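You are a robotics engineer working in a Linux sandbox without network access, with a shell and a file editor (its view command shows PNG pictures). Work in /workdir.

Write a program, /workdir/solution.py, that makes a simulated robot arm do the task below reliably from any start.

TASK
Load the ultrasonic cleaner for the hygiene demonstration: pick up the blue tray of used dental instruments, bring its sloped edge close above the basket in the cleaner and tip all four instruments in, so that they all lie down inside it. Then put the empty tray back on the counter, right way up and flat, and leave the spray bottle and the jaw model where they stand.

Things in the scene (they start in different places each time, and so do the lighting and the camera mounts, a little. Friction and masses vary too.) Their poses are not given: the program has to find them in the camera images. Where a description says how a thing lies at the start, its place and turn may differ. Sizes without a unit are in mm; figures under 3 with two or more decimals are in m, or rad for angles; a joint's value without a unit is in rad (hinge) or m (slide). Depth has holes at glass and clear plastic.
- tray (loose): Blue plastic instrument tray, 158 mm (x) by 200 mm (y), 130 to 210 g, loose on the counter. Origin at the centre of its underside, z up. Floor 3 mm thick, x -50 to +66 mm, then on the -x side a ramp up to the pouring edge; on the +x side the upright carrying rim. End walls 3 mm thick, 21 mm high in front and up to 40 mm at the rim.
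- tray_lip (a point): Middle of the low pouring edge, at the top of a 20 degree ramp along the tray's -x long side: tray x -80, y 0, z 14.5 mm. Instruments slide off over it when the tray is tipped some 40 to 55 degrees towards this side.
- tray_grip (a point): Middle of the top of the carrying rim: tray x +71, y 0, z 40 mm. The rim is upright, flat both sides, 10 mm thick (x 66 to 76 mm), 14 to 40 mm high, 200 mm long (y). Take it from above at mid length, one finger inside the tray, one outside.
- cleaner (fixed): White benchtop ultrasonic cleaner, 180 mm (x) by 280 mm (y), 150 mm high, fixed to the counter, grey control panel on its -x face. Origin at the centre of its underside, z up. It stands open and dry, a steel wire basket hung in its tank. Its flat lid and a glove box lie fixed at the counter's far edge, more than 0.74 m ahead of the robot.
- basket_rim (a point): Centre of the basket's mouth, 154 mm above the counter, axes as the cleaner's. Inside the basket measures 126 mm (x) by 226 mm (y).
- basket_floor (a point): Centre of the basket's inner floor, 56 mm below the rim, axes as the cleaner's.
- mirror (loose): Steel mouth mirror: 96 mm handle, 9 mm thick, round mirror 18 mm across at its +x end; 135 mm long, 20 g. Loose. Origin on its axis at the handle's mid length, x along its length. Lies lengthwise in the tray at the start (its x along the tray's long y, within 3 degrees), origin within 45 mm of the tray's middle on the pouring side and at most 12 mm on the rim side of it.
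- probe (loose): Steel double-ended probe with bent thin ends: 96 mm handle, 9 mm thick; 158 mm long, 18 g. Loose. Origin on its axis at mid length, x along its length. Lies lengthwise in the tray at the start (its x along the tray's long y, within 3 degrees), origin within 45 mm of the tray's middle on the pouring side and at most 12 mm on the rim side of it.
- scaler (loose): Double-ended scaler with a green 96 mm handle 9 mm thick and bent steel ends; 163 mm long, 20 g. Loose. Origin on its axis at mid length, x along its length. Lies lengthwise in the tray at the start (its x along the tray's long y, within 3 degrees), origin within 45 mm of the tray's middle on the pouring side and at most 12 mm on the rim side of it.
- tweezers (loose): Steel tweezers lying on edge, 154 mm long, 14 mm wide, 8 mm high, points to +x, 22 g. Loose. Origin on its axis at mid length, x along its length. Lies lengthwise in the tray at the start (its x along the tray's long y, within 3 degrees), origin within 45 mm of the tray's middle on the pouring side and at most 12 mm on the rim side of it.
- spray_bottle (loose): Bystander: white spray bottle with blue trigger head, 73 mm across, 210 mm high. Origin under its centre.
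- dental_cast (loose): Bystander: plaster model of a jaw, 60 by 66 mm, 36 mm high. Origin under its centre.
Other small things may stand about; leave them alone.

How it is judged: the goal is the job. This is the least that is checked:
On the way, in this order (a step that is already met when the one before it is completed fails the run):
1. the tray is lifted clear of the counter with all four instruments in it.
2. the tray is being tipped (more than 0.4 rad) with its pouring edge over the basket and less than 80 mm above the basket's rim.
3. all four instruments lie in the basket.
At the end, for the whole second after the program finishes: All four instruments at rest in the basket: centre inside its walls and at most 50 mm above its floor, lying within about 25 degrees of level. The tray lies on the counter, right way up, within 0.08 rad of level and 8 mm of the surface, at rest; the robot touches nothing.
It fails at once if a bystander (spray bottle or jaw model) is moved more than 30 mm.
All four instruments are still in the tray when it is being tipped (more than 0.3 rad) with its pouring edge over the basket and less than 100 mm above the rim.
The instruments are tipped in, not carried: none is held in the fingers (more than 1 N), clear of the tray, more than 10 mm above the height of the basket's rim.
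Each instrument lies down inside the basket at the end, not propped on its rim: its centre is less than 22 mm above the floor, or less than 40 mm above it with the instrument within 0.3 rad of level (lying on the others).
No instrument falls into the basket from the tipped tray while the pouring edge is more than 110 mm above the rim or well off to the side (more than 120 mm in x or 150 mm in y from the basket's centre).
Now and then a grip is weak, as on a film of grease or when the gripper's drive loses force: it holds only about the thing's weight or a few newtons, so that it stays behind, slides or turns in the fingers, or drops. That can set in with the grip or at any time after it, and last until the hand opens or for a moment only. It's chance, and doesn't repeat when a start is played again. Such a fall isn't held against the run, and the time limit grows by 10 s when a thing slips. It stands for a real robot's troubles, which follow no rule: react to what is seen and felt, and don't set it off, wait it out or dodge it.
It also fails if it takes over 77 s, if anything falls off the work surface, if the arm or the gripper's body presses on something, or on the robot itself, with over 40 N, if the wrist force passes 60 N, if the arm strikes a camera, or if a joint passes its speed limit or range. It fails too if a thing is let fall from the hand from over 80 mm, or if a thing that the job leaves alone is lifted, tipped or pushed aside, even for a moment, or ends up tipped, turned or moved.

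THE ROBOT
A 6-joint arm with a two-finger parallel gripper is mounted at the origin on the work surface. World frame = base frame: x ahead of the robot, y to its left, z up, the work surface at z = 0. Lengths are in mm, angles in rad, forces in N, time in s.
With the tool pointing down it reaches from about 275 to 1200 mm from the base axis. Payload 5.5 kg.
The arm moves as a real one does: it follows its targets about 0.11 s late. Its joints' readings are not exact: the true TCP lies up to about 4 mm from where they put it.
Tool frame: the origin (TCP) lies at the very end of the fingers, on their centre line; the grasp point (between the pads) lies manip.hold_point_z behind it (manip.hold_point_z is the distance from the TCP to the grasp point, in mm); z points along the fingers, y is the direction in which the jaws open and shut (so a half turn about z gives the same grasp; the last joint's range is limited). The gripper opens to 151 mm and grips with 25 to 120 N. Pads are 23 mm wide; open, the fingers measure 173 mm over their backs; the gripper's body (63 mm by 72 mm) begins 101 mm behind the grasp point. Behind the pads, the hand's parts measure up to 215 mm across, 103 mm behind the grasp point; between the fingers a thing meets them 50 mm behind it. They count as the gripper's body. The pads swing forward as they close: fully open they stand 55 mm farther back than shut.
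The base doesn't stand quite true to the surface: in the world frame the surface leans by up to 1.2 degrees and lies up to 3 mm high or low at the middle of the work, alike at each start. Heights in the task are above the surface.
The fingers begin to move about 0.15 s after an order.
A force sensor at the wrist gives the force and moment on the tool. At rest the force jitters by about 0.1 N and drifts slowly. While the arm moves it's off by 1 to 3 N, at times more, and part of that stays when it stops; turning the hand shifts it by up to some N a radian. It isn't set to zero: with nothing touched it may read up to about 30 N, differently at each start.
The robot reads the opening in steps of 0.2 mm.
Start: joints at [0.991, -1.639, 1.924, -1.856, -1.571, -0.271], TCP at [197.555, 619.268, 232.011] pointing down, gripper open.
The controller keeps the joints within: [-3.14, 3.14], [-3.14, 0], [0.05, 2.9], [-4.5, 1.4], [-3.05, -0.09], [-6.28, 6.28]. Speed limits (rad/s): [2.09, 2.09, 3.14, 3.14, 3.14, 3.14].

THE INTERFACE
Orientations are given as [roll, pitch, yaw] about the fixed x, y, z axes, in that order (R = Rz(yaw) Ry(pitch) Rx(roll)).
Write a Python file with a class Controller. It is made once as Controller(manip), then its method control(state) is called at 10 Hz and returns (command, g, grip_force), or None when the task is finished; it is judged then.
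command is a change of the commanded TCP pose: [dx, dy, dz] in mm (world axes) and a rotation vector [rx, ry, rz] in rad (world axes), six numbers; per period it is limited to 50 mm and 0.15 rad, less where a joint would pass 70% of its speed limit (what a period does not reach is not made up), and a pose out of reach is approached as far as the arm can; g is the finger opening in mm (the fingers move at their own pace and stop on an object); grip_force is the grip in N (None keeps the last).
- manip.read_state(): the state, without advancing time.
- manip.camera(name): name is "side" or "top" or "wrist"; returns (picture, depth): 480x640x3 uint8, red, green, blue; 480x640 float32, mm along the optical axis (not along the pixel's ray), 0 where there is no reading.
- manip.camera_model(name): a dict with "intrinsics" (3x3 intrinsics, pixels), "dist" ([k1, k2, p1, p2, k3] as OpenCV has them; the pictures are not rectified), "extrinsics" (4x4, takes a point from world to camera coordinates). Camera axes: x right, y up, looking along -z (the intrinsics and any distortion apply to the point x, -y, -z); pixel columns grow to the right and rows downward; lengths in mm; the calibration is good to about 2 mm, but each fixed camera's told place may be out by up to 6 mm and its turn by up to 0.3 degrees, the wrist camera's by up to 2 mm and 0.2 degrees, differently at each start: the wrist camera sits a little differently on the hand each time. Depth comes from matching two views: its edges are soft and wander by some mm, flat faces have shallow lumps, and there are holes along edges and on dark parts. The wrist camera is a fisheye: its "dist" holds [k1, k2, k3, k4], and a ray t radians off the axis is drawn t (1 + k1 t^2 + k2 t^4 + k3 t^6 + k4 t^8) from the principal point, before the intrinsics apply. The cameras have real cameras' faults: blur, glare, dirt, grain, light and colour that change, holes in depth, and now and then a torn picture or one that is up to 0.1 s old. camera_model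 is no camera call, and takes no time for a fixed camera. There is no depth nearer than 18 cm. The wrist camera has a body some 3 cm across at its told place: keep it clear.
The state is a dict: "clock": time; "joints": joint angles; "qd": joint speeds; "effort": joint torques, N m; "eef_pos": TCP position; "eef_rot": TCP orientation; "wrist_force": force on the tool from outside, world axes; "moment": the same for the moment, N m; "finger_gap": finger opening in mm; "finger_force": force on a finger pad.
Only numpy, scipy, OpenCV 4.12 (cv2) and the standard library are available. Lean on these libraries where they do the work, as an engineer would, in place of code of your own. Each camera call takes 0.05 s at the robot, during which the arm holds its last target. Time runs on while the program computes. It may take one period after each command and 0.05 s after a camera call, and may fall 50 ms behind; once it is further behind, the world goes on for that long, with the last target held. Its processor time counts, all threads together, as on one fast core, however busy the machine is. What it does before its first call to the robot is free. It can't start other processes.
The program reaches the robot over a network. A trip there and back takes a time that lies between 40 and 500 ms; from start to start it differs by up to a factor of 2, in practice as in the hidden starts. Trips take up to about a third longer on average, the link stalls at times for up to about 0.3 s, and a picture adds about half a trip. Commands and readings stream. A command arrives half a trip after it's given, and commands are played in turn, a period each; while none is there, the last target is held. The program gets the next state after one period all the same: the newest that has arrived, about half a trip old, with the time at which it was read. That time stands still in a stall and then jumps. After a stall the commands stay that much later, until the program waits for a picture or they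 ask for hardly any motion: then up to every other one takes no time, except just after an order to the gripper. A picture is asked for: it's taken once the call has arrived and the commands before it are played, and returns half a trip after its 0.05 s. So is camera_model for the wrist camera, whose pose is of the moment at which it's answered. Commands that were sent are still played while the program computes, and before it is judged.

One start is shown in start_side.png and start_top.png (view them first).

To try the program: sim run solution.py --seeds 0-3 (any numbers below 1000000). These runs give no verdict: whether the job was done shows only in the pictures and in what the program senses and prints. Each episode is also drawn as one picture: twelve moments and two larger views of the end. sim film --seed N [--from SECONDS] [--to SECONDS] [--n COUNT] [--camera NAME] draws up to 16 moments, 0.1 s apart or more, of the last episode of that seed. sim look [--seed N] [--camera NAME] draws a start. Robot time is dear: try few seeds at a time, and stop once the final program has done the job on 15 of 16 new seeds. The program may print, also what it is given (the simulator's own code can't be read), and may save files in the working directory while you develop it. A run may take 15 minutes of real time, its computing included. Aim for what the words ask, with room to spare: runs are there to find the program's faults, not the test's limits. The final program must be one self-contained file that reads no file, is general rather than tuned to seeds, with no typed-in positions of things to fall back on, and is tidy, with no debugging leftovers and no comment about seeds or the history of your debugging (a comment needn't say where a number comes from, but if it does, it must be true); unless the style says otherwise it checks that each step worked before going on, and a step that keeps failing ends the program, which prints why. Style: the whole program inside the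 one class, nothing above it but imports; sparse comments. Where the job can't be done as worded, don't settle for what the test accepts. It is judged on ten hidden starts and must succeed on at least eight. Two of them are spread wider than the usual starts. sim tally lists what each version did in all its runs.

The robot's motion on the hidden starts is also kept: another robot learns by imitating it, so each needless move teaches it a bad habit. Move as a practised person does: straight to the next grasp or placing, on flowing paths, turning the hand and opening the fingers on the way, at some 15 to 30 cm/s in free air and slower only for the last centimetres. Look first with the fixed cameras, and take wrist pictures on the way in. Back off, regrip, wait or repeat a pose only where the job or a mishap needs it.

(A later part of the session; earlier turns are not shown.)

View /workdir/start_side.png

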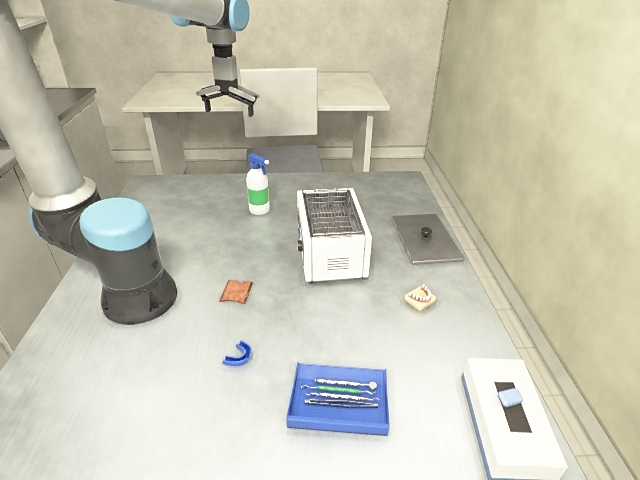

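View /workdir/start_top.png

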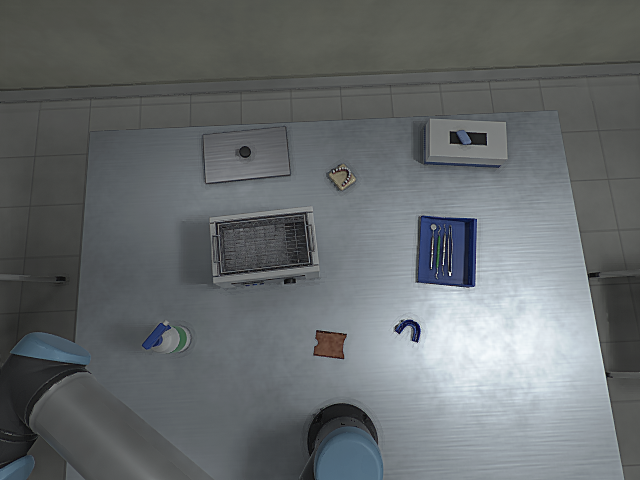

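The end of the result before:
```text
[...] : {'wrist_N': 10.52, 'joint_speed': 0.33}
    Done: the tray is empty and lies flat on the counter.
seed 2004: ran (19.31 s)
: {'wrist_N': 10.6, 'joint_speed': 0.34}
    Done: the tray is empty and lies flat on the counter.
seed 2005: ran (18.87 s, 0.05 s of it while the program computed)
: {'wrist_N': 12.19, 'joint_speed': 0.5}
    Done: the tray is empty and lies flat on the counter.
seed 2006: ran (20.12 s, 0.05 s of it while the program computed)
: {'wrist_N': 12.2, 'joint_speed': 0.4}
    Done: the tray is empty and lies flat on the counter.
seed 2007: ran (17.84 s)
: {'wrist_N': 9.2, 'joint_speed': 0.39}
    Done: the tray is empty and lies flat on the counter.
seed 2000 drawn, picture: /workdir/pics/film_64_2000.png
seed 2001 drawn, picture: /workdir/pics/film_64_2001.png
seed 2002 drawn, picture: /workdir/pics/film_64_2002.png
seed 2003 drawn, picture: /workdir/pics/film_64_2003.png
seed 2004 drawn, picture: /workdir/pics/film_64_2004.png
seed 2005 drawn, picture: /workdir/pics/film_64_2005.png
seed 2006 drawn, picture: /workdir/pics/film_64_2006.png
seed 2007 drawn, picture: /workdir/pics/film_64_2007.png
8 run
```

```bash
cd /workdir; cat > ends.py <<'E'
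import cv2,numpy as np,sys
T=[]
for f in sys.argv[1:]:
  im=cv2.imread(f);a=im[675:,600:][90:370,110:510];a=(255*(a/255.)**.75).astype('u1')
  a=cv2.resize(a,None,fx=2.4,fy=2.4,interpolation=cv2.INTER_CUBIC)[:500];cv2.putText(a,f[-8:-4],(5,25),0,.9,(0,255,255),2)
  T.append(a)
cv2.imwrite('m.png',np.vstack([np.hstack(T[i:i+2]) for i in range(0,len(T),2)]))
E
python3 ends.py pics/film_64_*; sim film --seed 2000 --from 9.5 --to 14 --n 12 --camera wrist
```

View /workdir/m.png

```text
picture: /workdir/pics/part_0_2000.png
```

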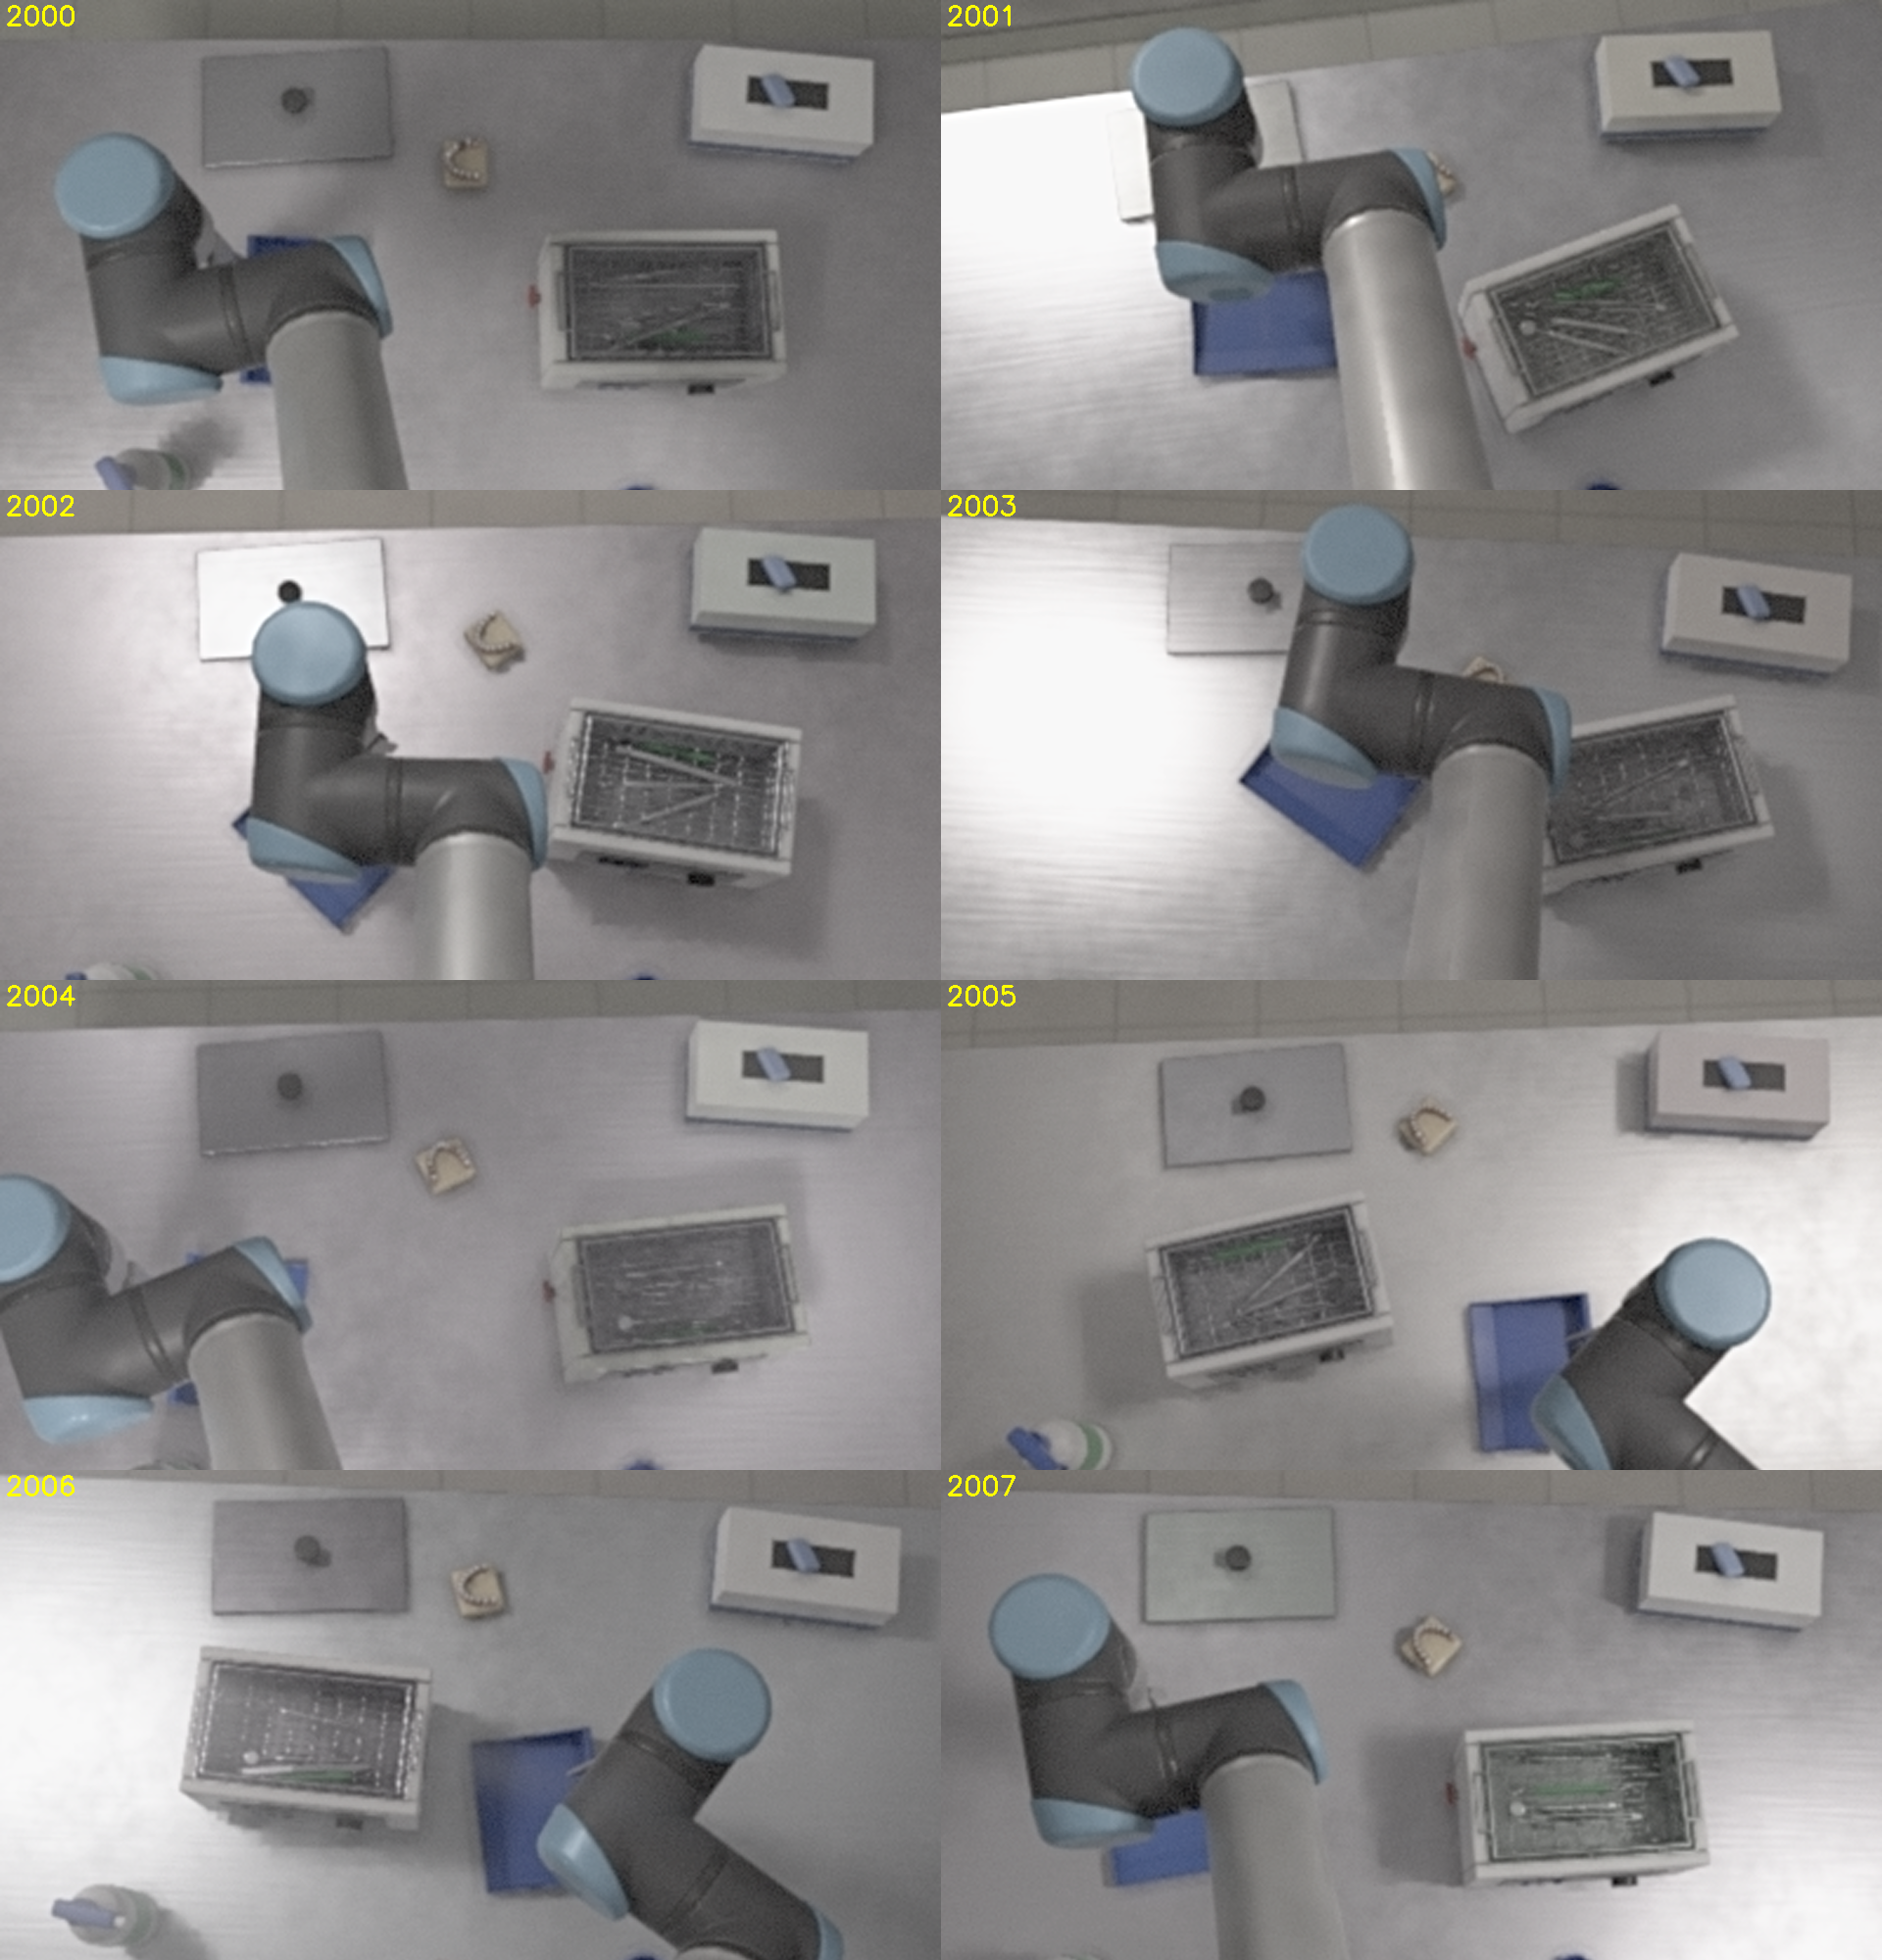

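```bash
cd /workdir; sim run solution.py --seeds 2008-2015 > o.txt; sed 's/.*of its limit)//' o.txt | grep -v "printed\|drawn"; python3 ends.py $(grep -o '/workdir/pics/film.*png' o.txt)
```

View /workdir/m.png

View /workdir/pics/part_0_2000.png

```text
seed 2008: ran (28.82 s)
: {'wrist_N': 9.5, 'joint_speed': 0.33}
    4.8 s: the tray is slipping
    5.7 s: the tray has slipped out of the fingers
    10.2 s: the tray is slipping
    11.2 s: the tray has slipped out of the fingers
    Done: the tray is empty and lies flat on the counter.
seed 2009: ran (19.7 s)
: {'wrist_N': 11.34, 'joint_speed': 0.39}
    Done: the tray is empty and lies flat on the counter.
seed 2010: ran (20.87 s)
: {'wrist_N': 11.79, 'joint_speed': 0.42}
    Done: the tray is empty and lies flat on the counter.
seed 2011: ran (19.32 s)
: {'wrist_N': 9.91, 'joint_speed': 0.3}
    Done: the tray is empty and lies flat on the counter.
seed 2012: ran (25.26 s)
: {'wrist_N': 13.64, 'joint_speed': 0.44}
    6.6 s: the tray is slipping
    7.2 s: the tray has slipped out of the fingers
    13.1 s: the tray is slipping
    Done: the tray is empty and lies flat on the counter.
seed 2013: ran (17.82 s)
: {'wrist_N': 11.21, 'joint_speed': 0.34}
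    Done: the tray is empty and lies flat on the counter.
seed 2014: ran (18.81 s)
: {'wrist_N': 11.5, 'joint_speed': 0.32}
    Done: the tray is empty and lies flat on the counter.
seed 2015: ran (17.67 s)
: {'wrist_N': 10.59, 'joint_speed': 0.38}
    Done: the tray is empty and lies flat on the counter.
8 run
```

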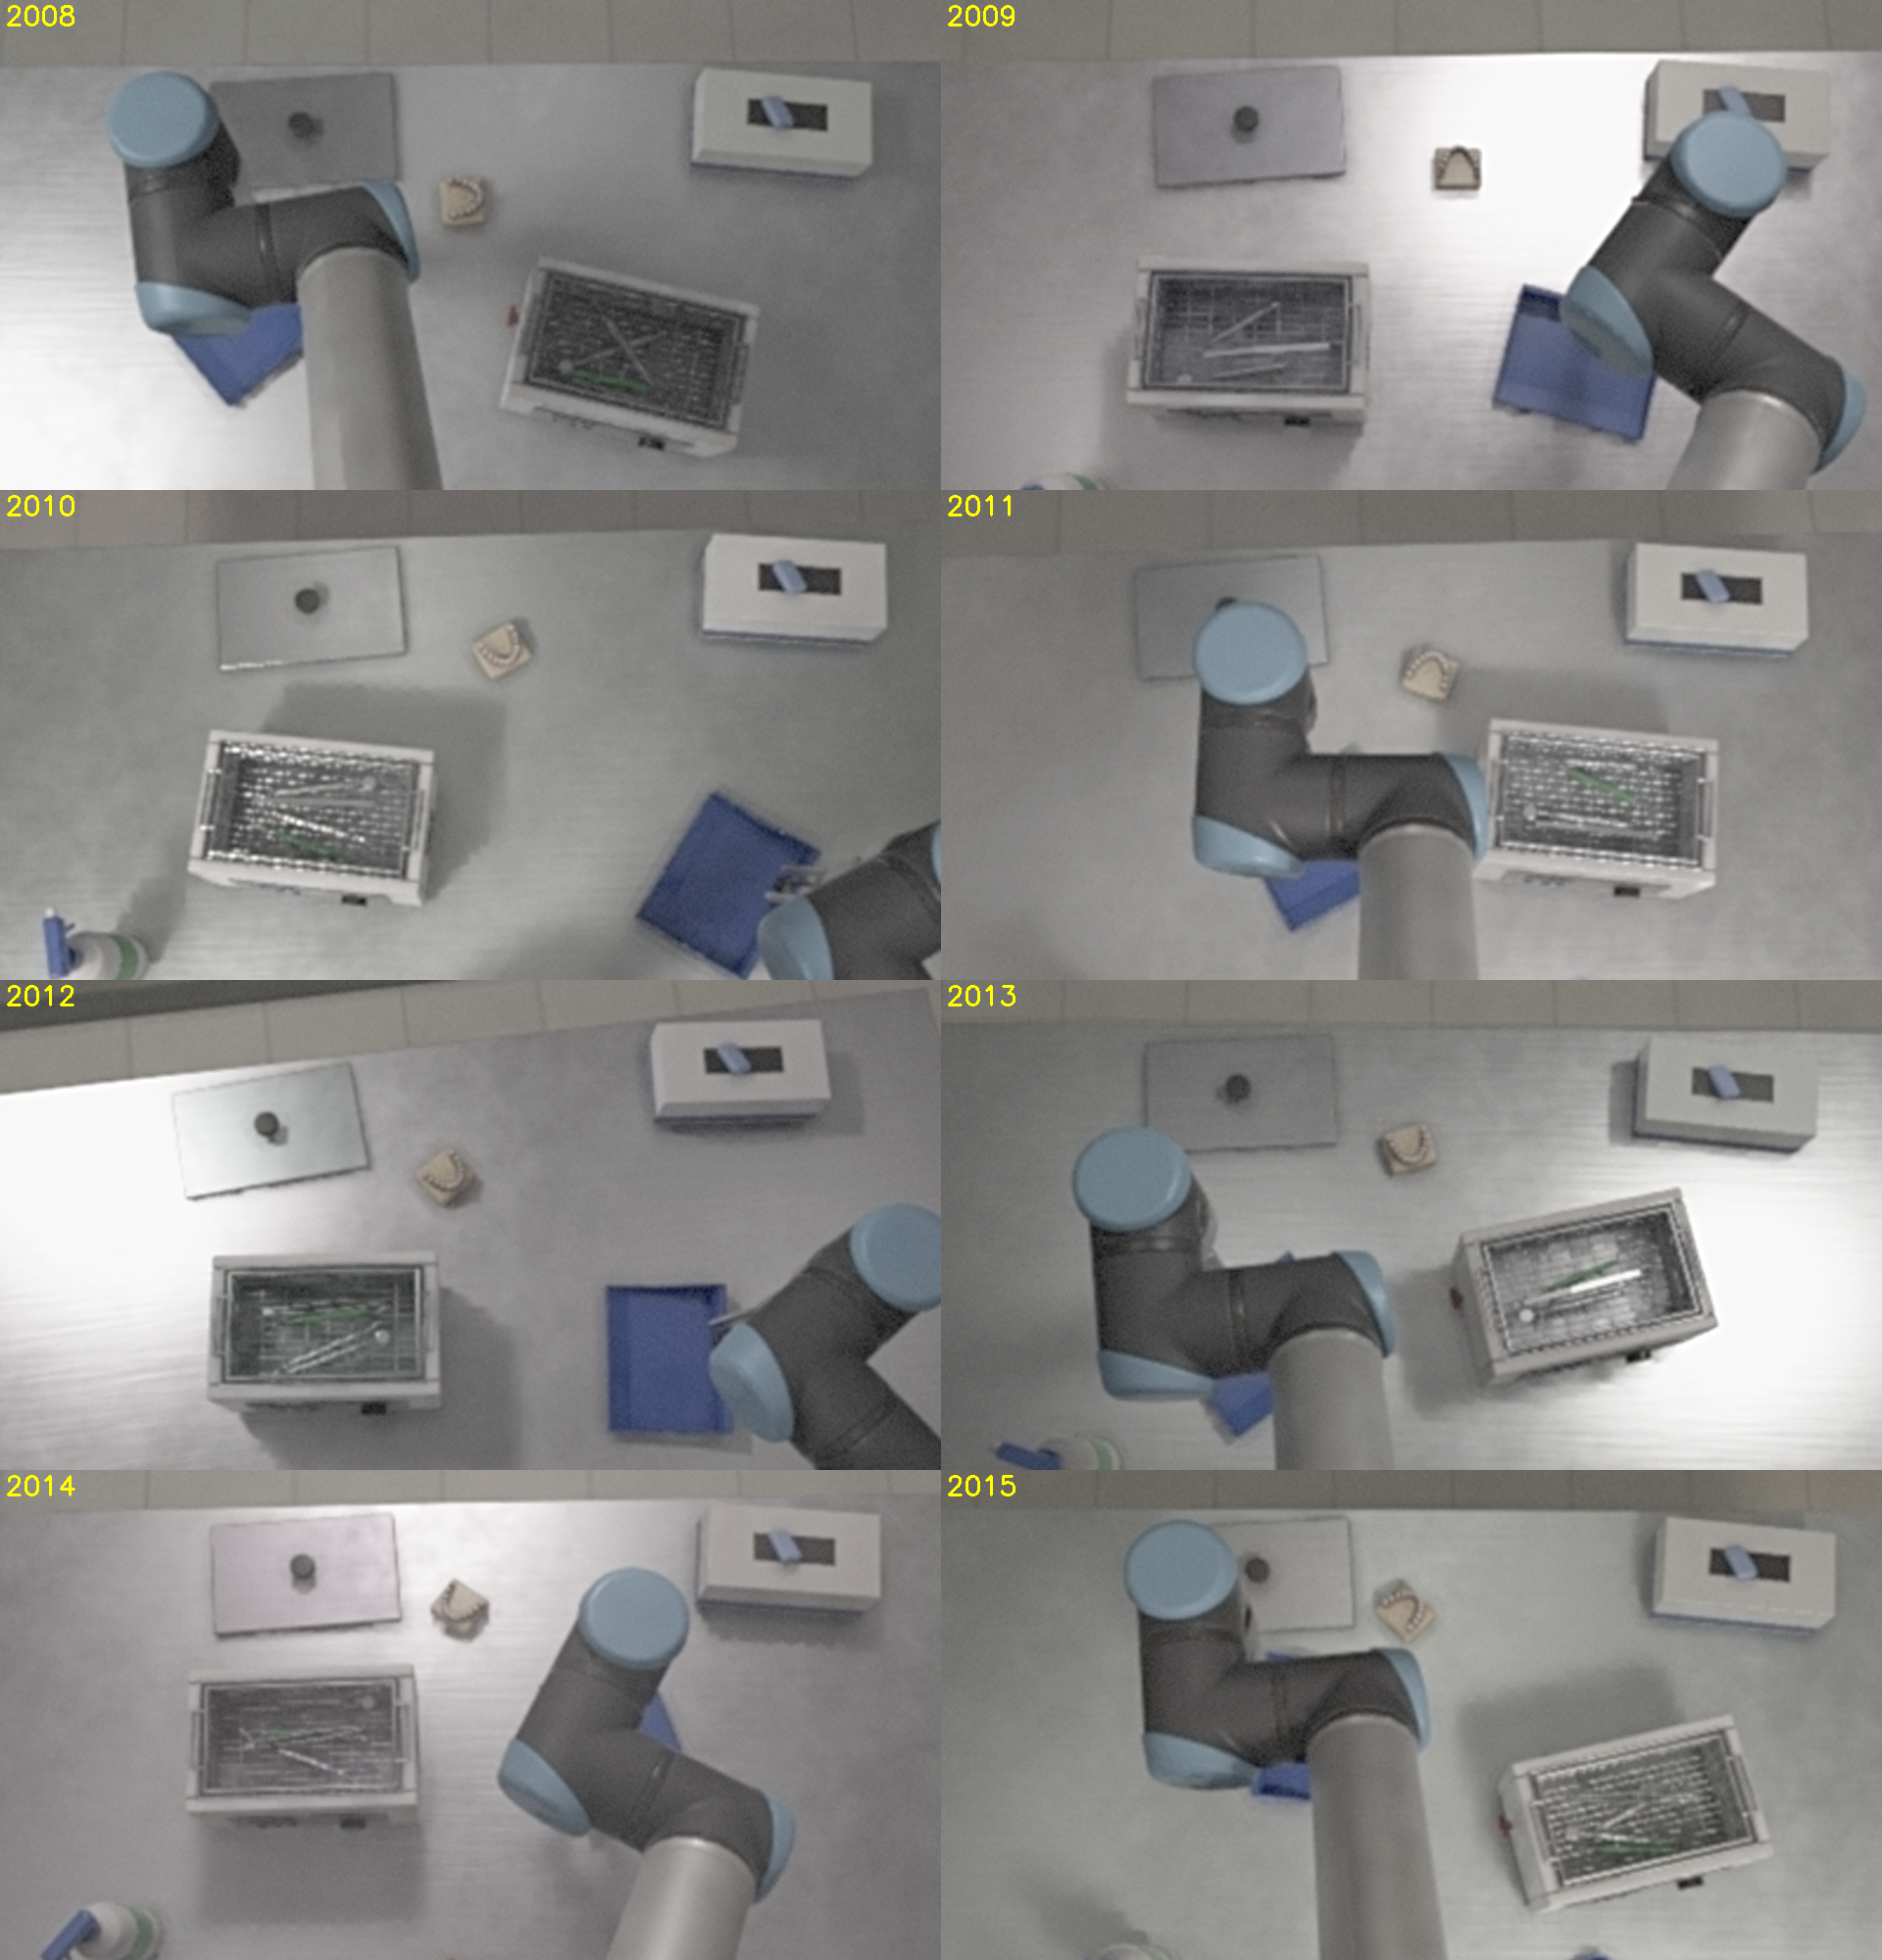

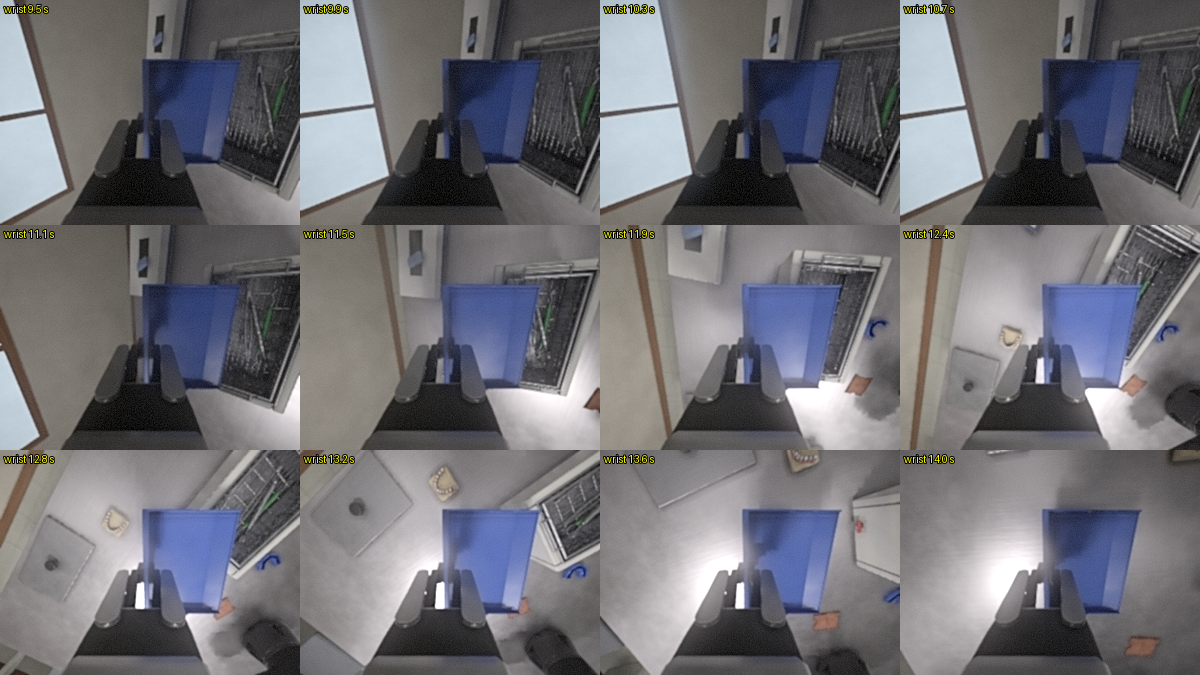

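```bash
cd /workdir; a=$(sim film --seed 2008 --from 4.4 --to 24 --n 16 --camera wrist | cut -d' ' -f2); b=$(sim film --seed 2009 --from 10 --to 14.5 --n 8 --camera wrist| cut -d' ' -f2); c=$(sim film --seed 2012 --from 6 --to 21 --n 16 --camera wrist| cut -d' ' -f2); d=$(sim film --seed 2008 --from 20.8 --to 21.6 --n 2 --camera wrist| cut -d' ' -f2); echo $a $b $c $d; python3 -c "
import cv2,numpy as np
I=[cv2.imread(f) for f in '$a $b $c $d'.split()];print([i.shape for i in I])
I=[(255*(cv2.resize(i,(1200,i.shape[0]*1200//i.shape[1]))/255.)**.7).astype('u1') for i in I]
cv2.imwrite('m.png',np.vstack([I[0],I[3]]));cv2.imwrite('m2.png',np.vstack([I[1],I[2]]))"; sim tally; md5sum solution.py
```

View /workdir/m.png

View /workdir/m2.png

```text
/workdir/pics/part_1_2008.png /workdir/pics/part_2_2009.png /workdir/pics/part_3_2012.png /workdir/pics/part_4_2008.png
[(900, 1200, 3), (900, 1200, 3), (900, 1200, 3), (450, 1200, 3)]
versions 1-2: 10 runs
version 3, dev.py: 6 runs, on seeds 3-8; peak wrist force 13 N, highest fall 60 mm, largest shift of a thing to be left alone 0 mm
version 4, dump.py: 20 runs, on seeds 100-119; peak wrist force 0 N, highest fall 0 mm, largest shift of a thing to be left alone 0 mm
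version 5, dev_b.py: 1 runs, on seeds 101; peak wrist force 34 N, highest fall 54 mm, largest shift of a thing to be left alone 1 mm
version 6, dev_c.py: 1 runs, on seeds 102; peak wrist force 64 N, highest fall 144 mm, largest shift of a thing to be left alone 0 mm
version 7, dev_d.py: 1 runs, on seeds 103; peak wrist force 12 N, highest fall 55 mm, largest shift of a thing to be left alone 0 mm
version 8, dev_a.py: 1 runs, on seeds 100; peak wrist force 61 N, highest fall 66 mm, largest shift of a thing to be left alone 0 mm
version 9, dev_n.py: 12 runs, on seeds 104-115; peak wrist force 13 N, highest fall 71 mm, largest shift of a thing to be left alone 0 mm
version 10, dev_c.py: 1 runs, on seeds 118; peak wrist force 11 N, highest fall 111 mm, largest shift of a thing to be left alone 0 mm
version 11, dev_b.py: 1 runs, on seeds 117; peak wrist force 11 N, highest fall 64 mm, largest shift of a thing to be left alone 0 mm
version 12, dev_a.py: 1 runs, on seeds 116; peak wrist force 12 N, highest fall 58 mm, largest shift of a thing to be left alone 0 mm
version 13, dev_d.py: 1 runs, on seeds 119; peak wrist force 11 N, highest fall 66 mm, largest shift of a thing to be left alone 0 mm
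version 14, solution.py as it stands: 16 runs, on seeds 2000-2015; peak wrist force 14 N, highest fall 69 mm, largest shift of a thing to be left alone 0 mm
19302b3d88b63456b40a0486234362cc  solution.py
```

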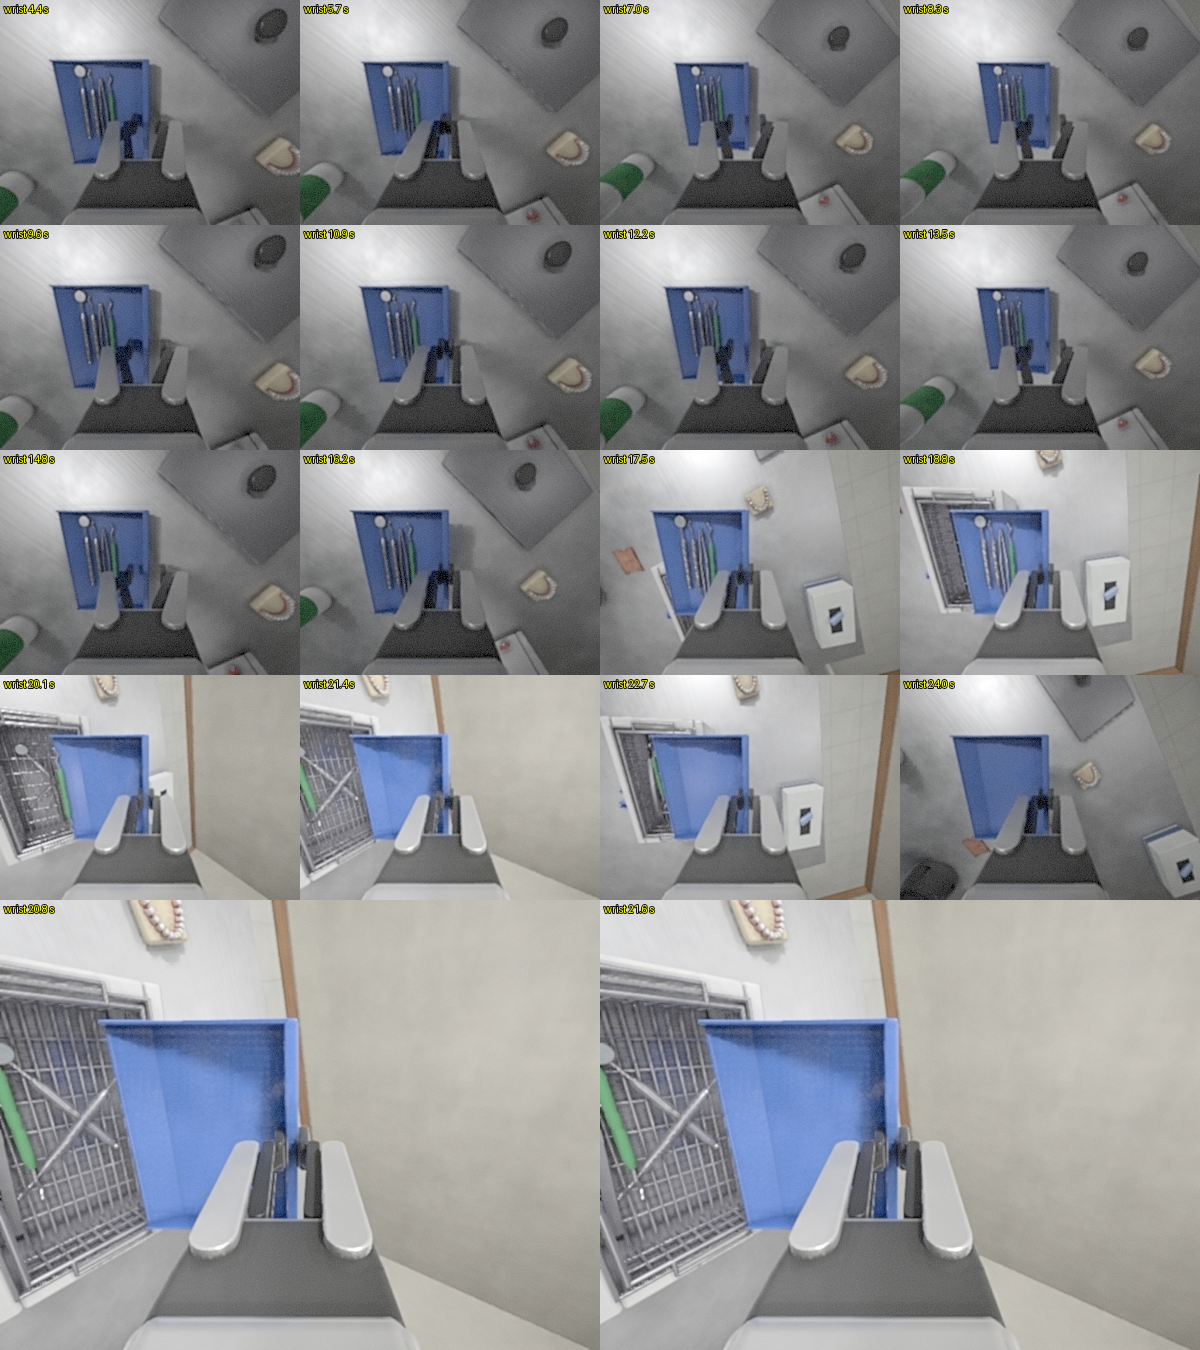

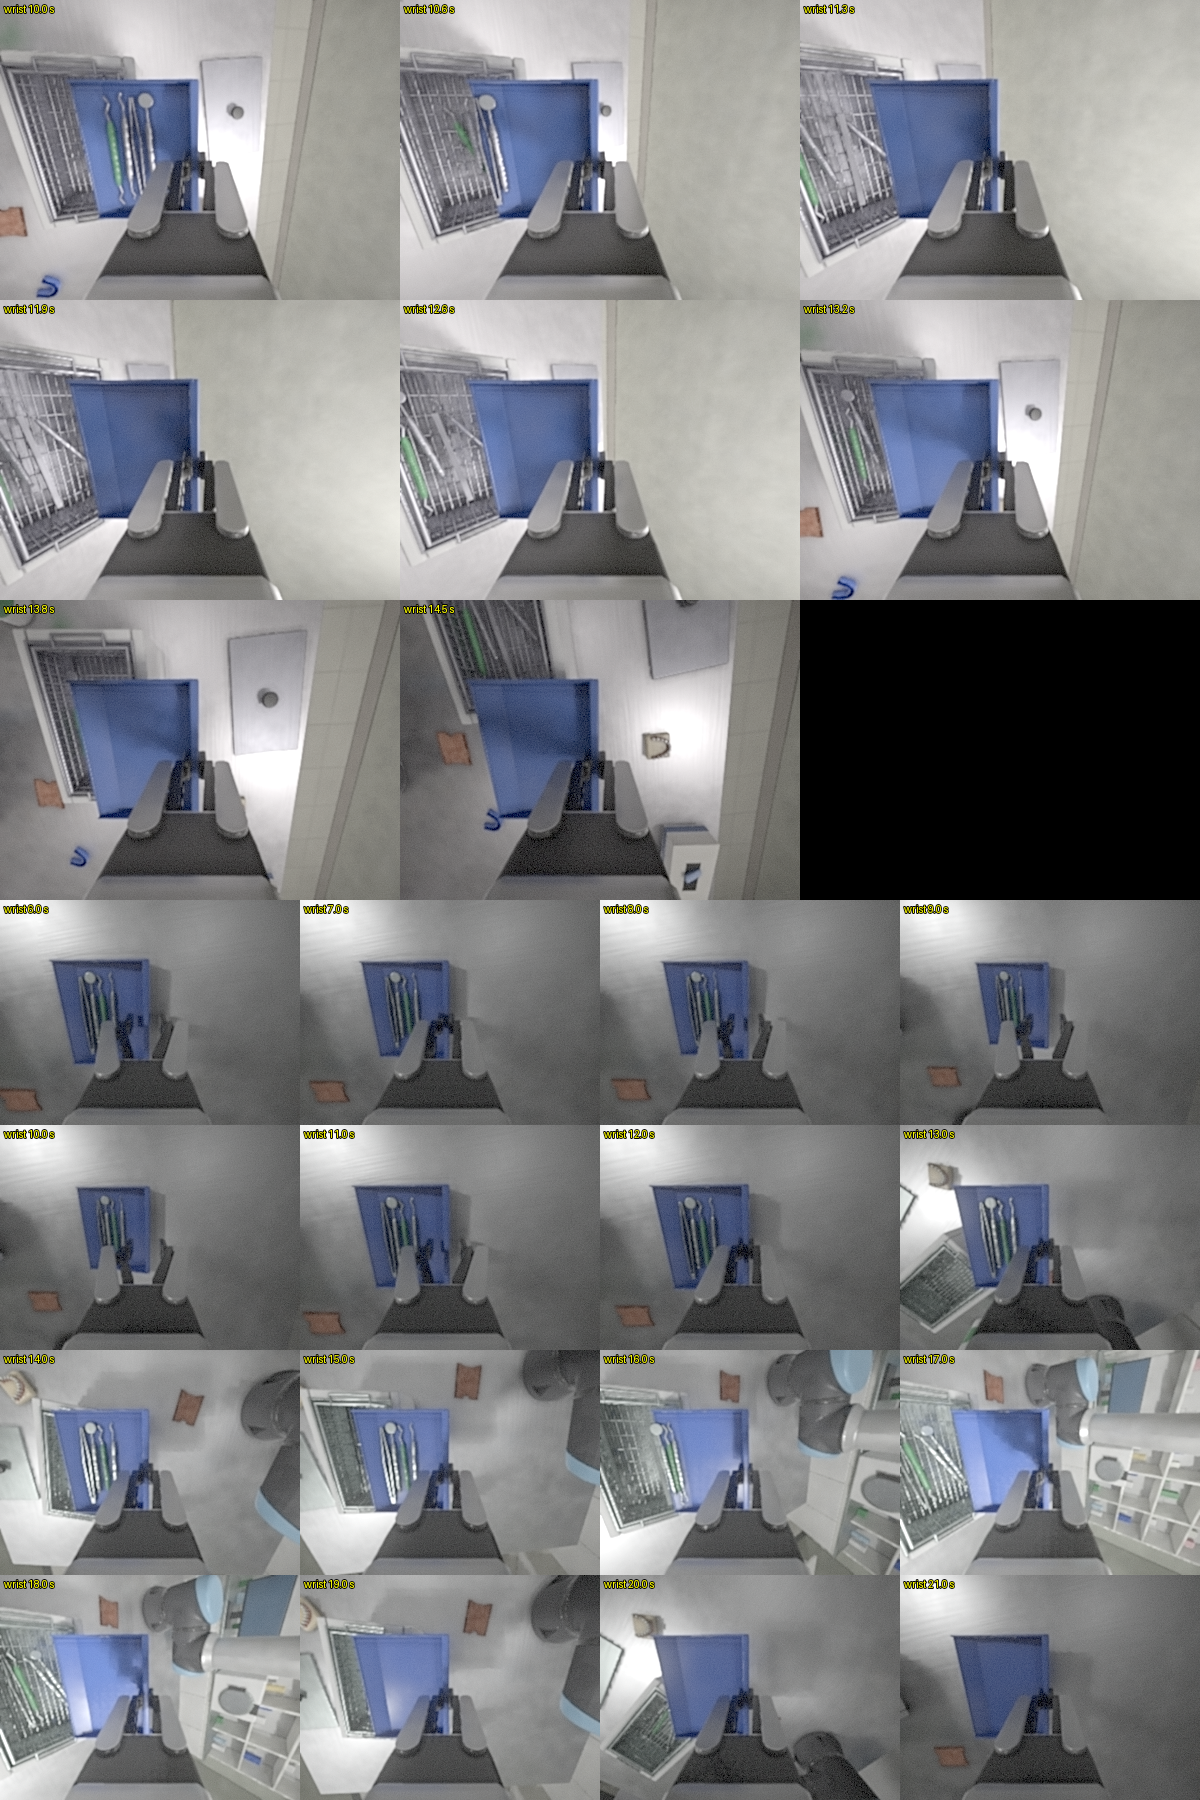

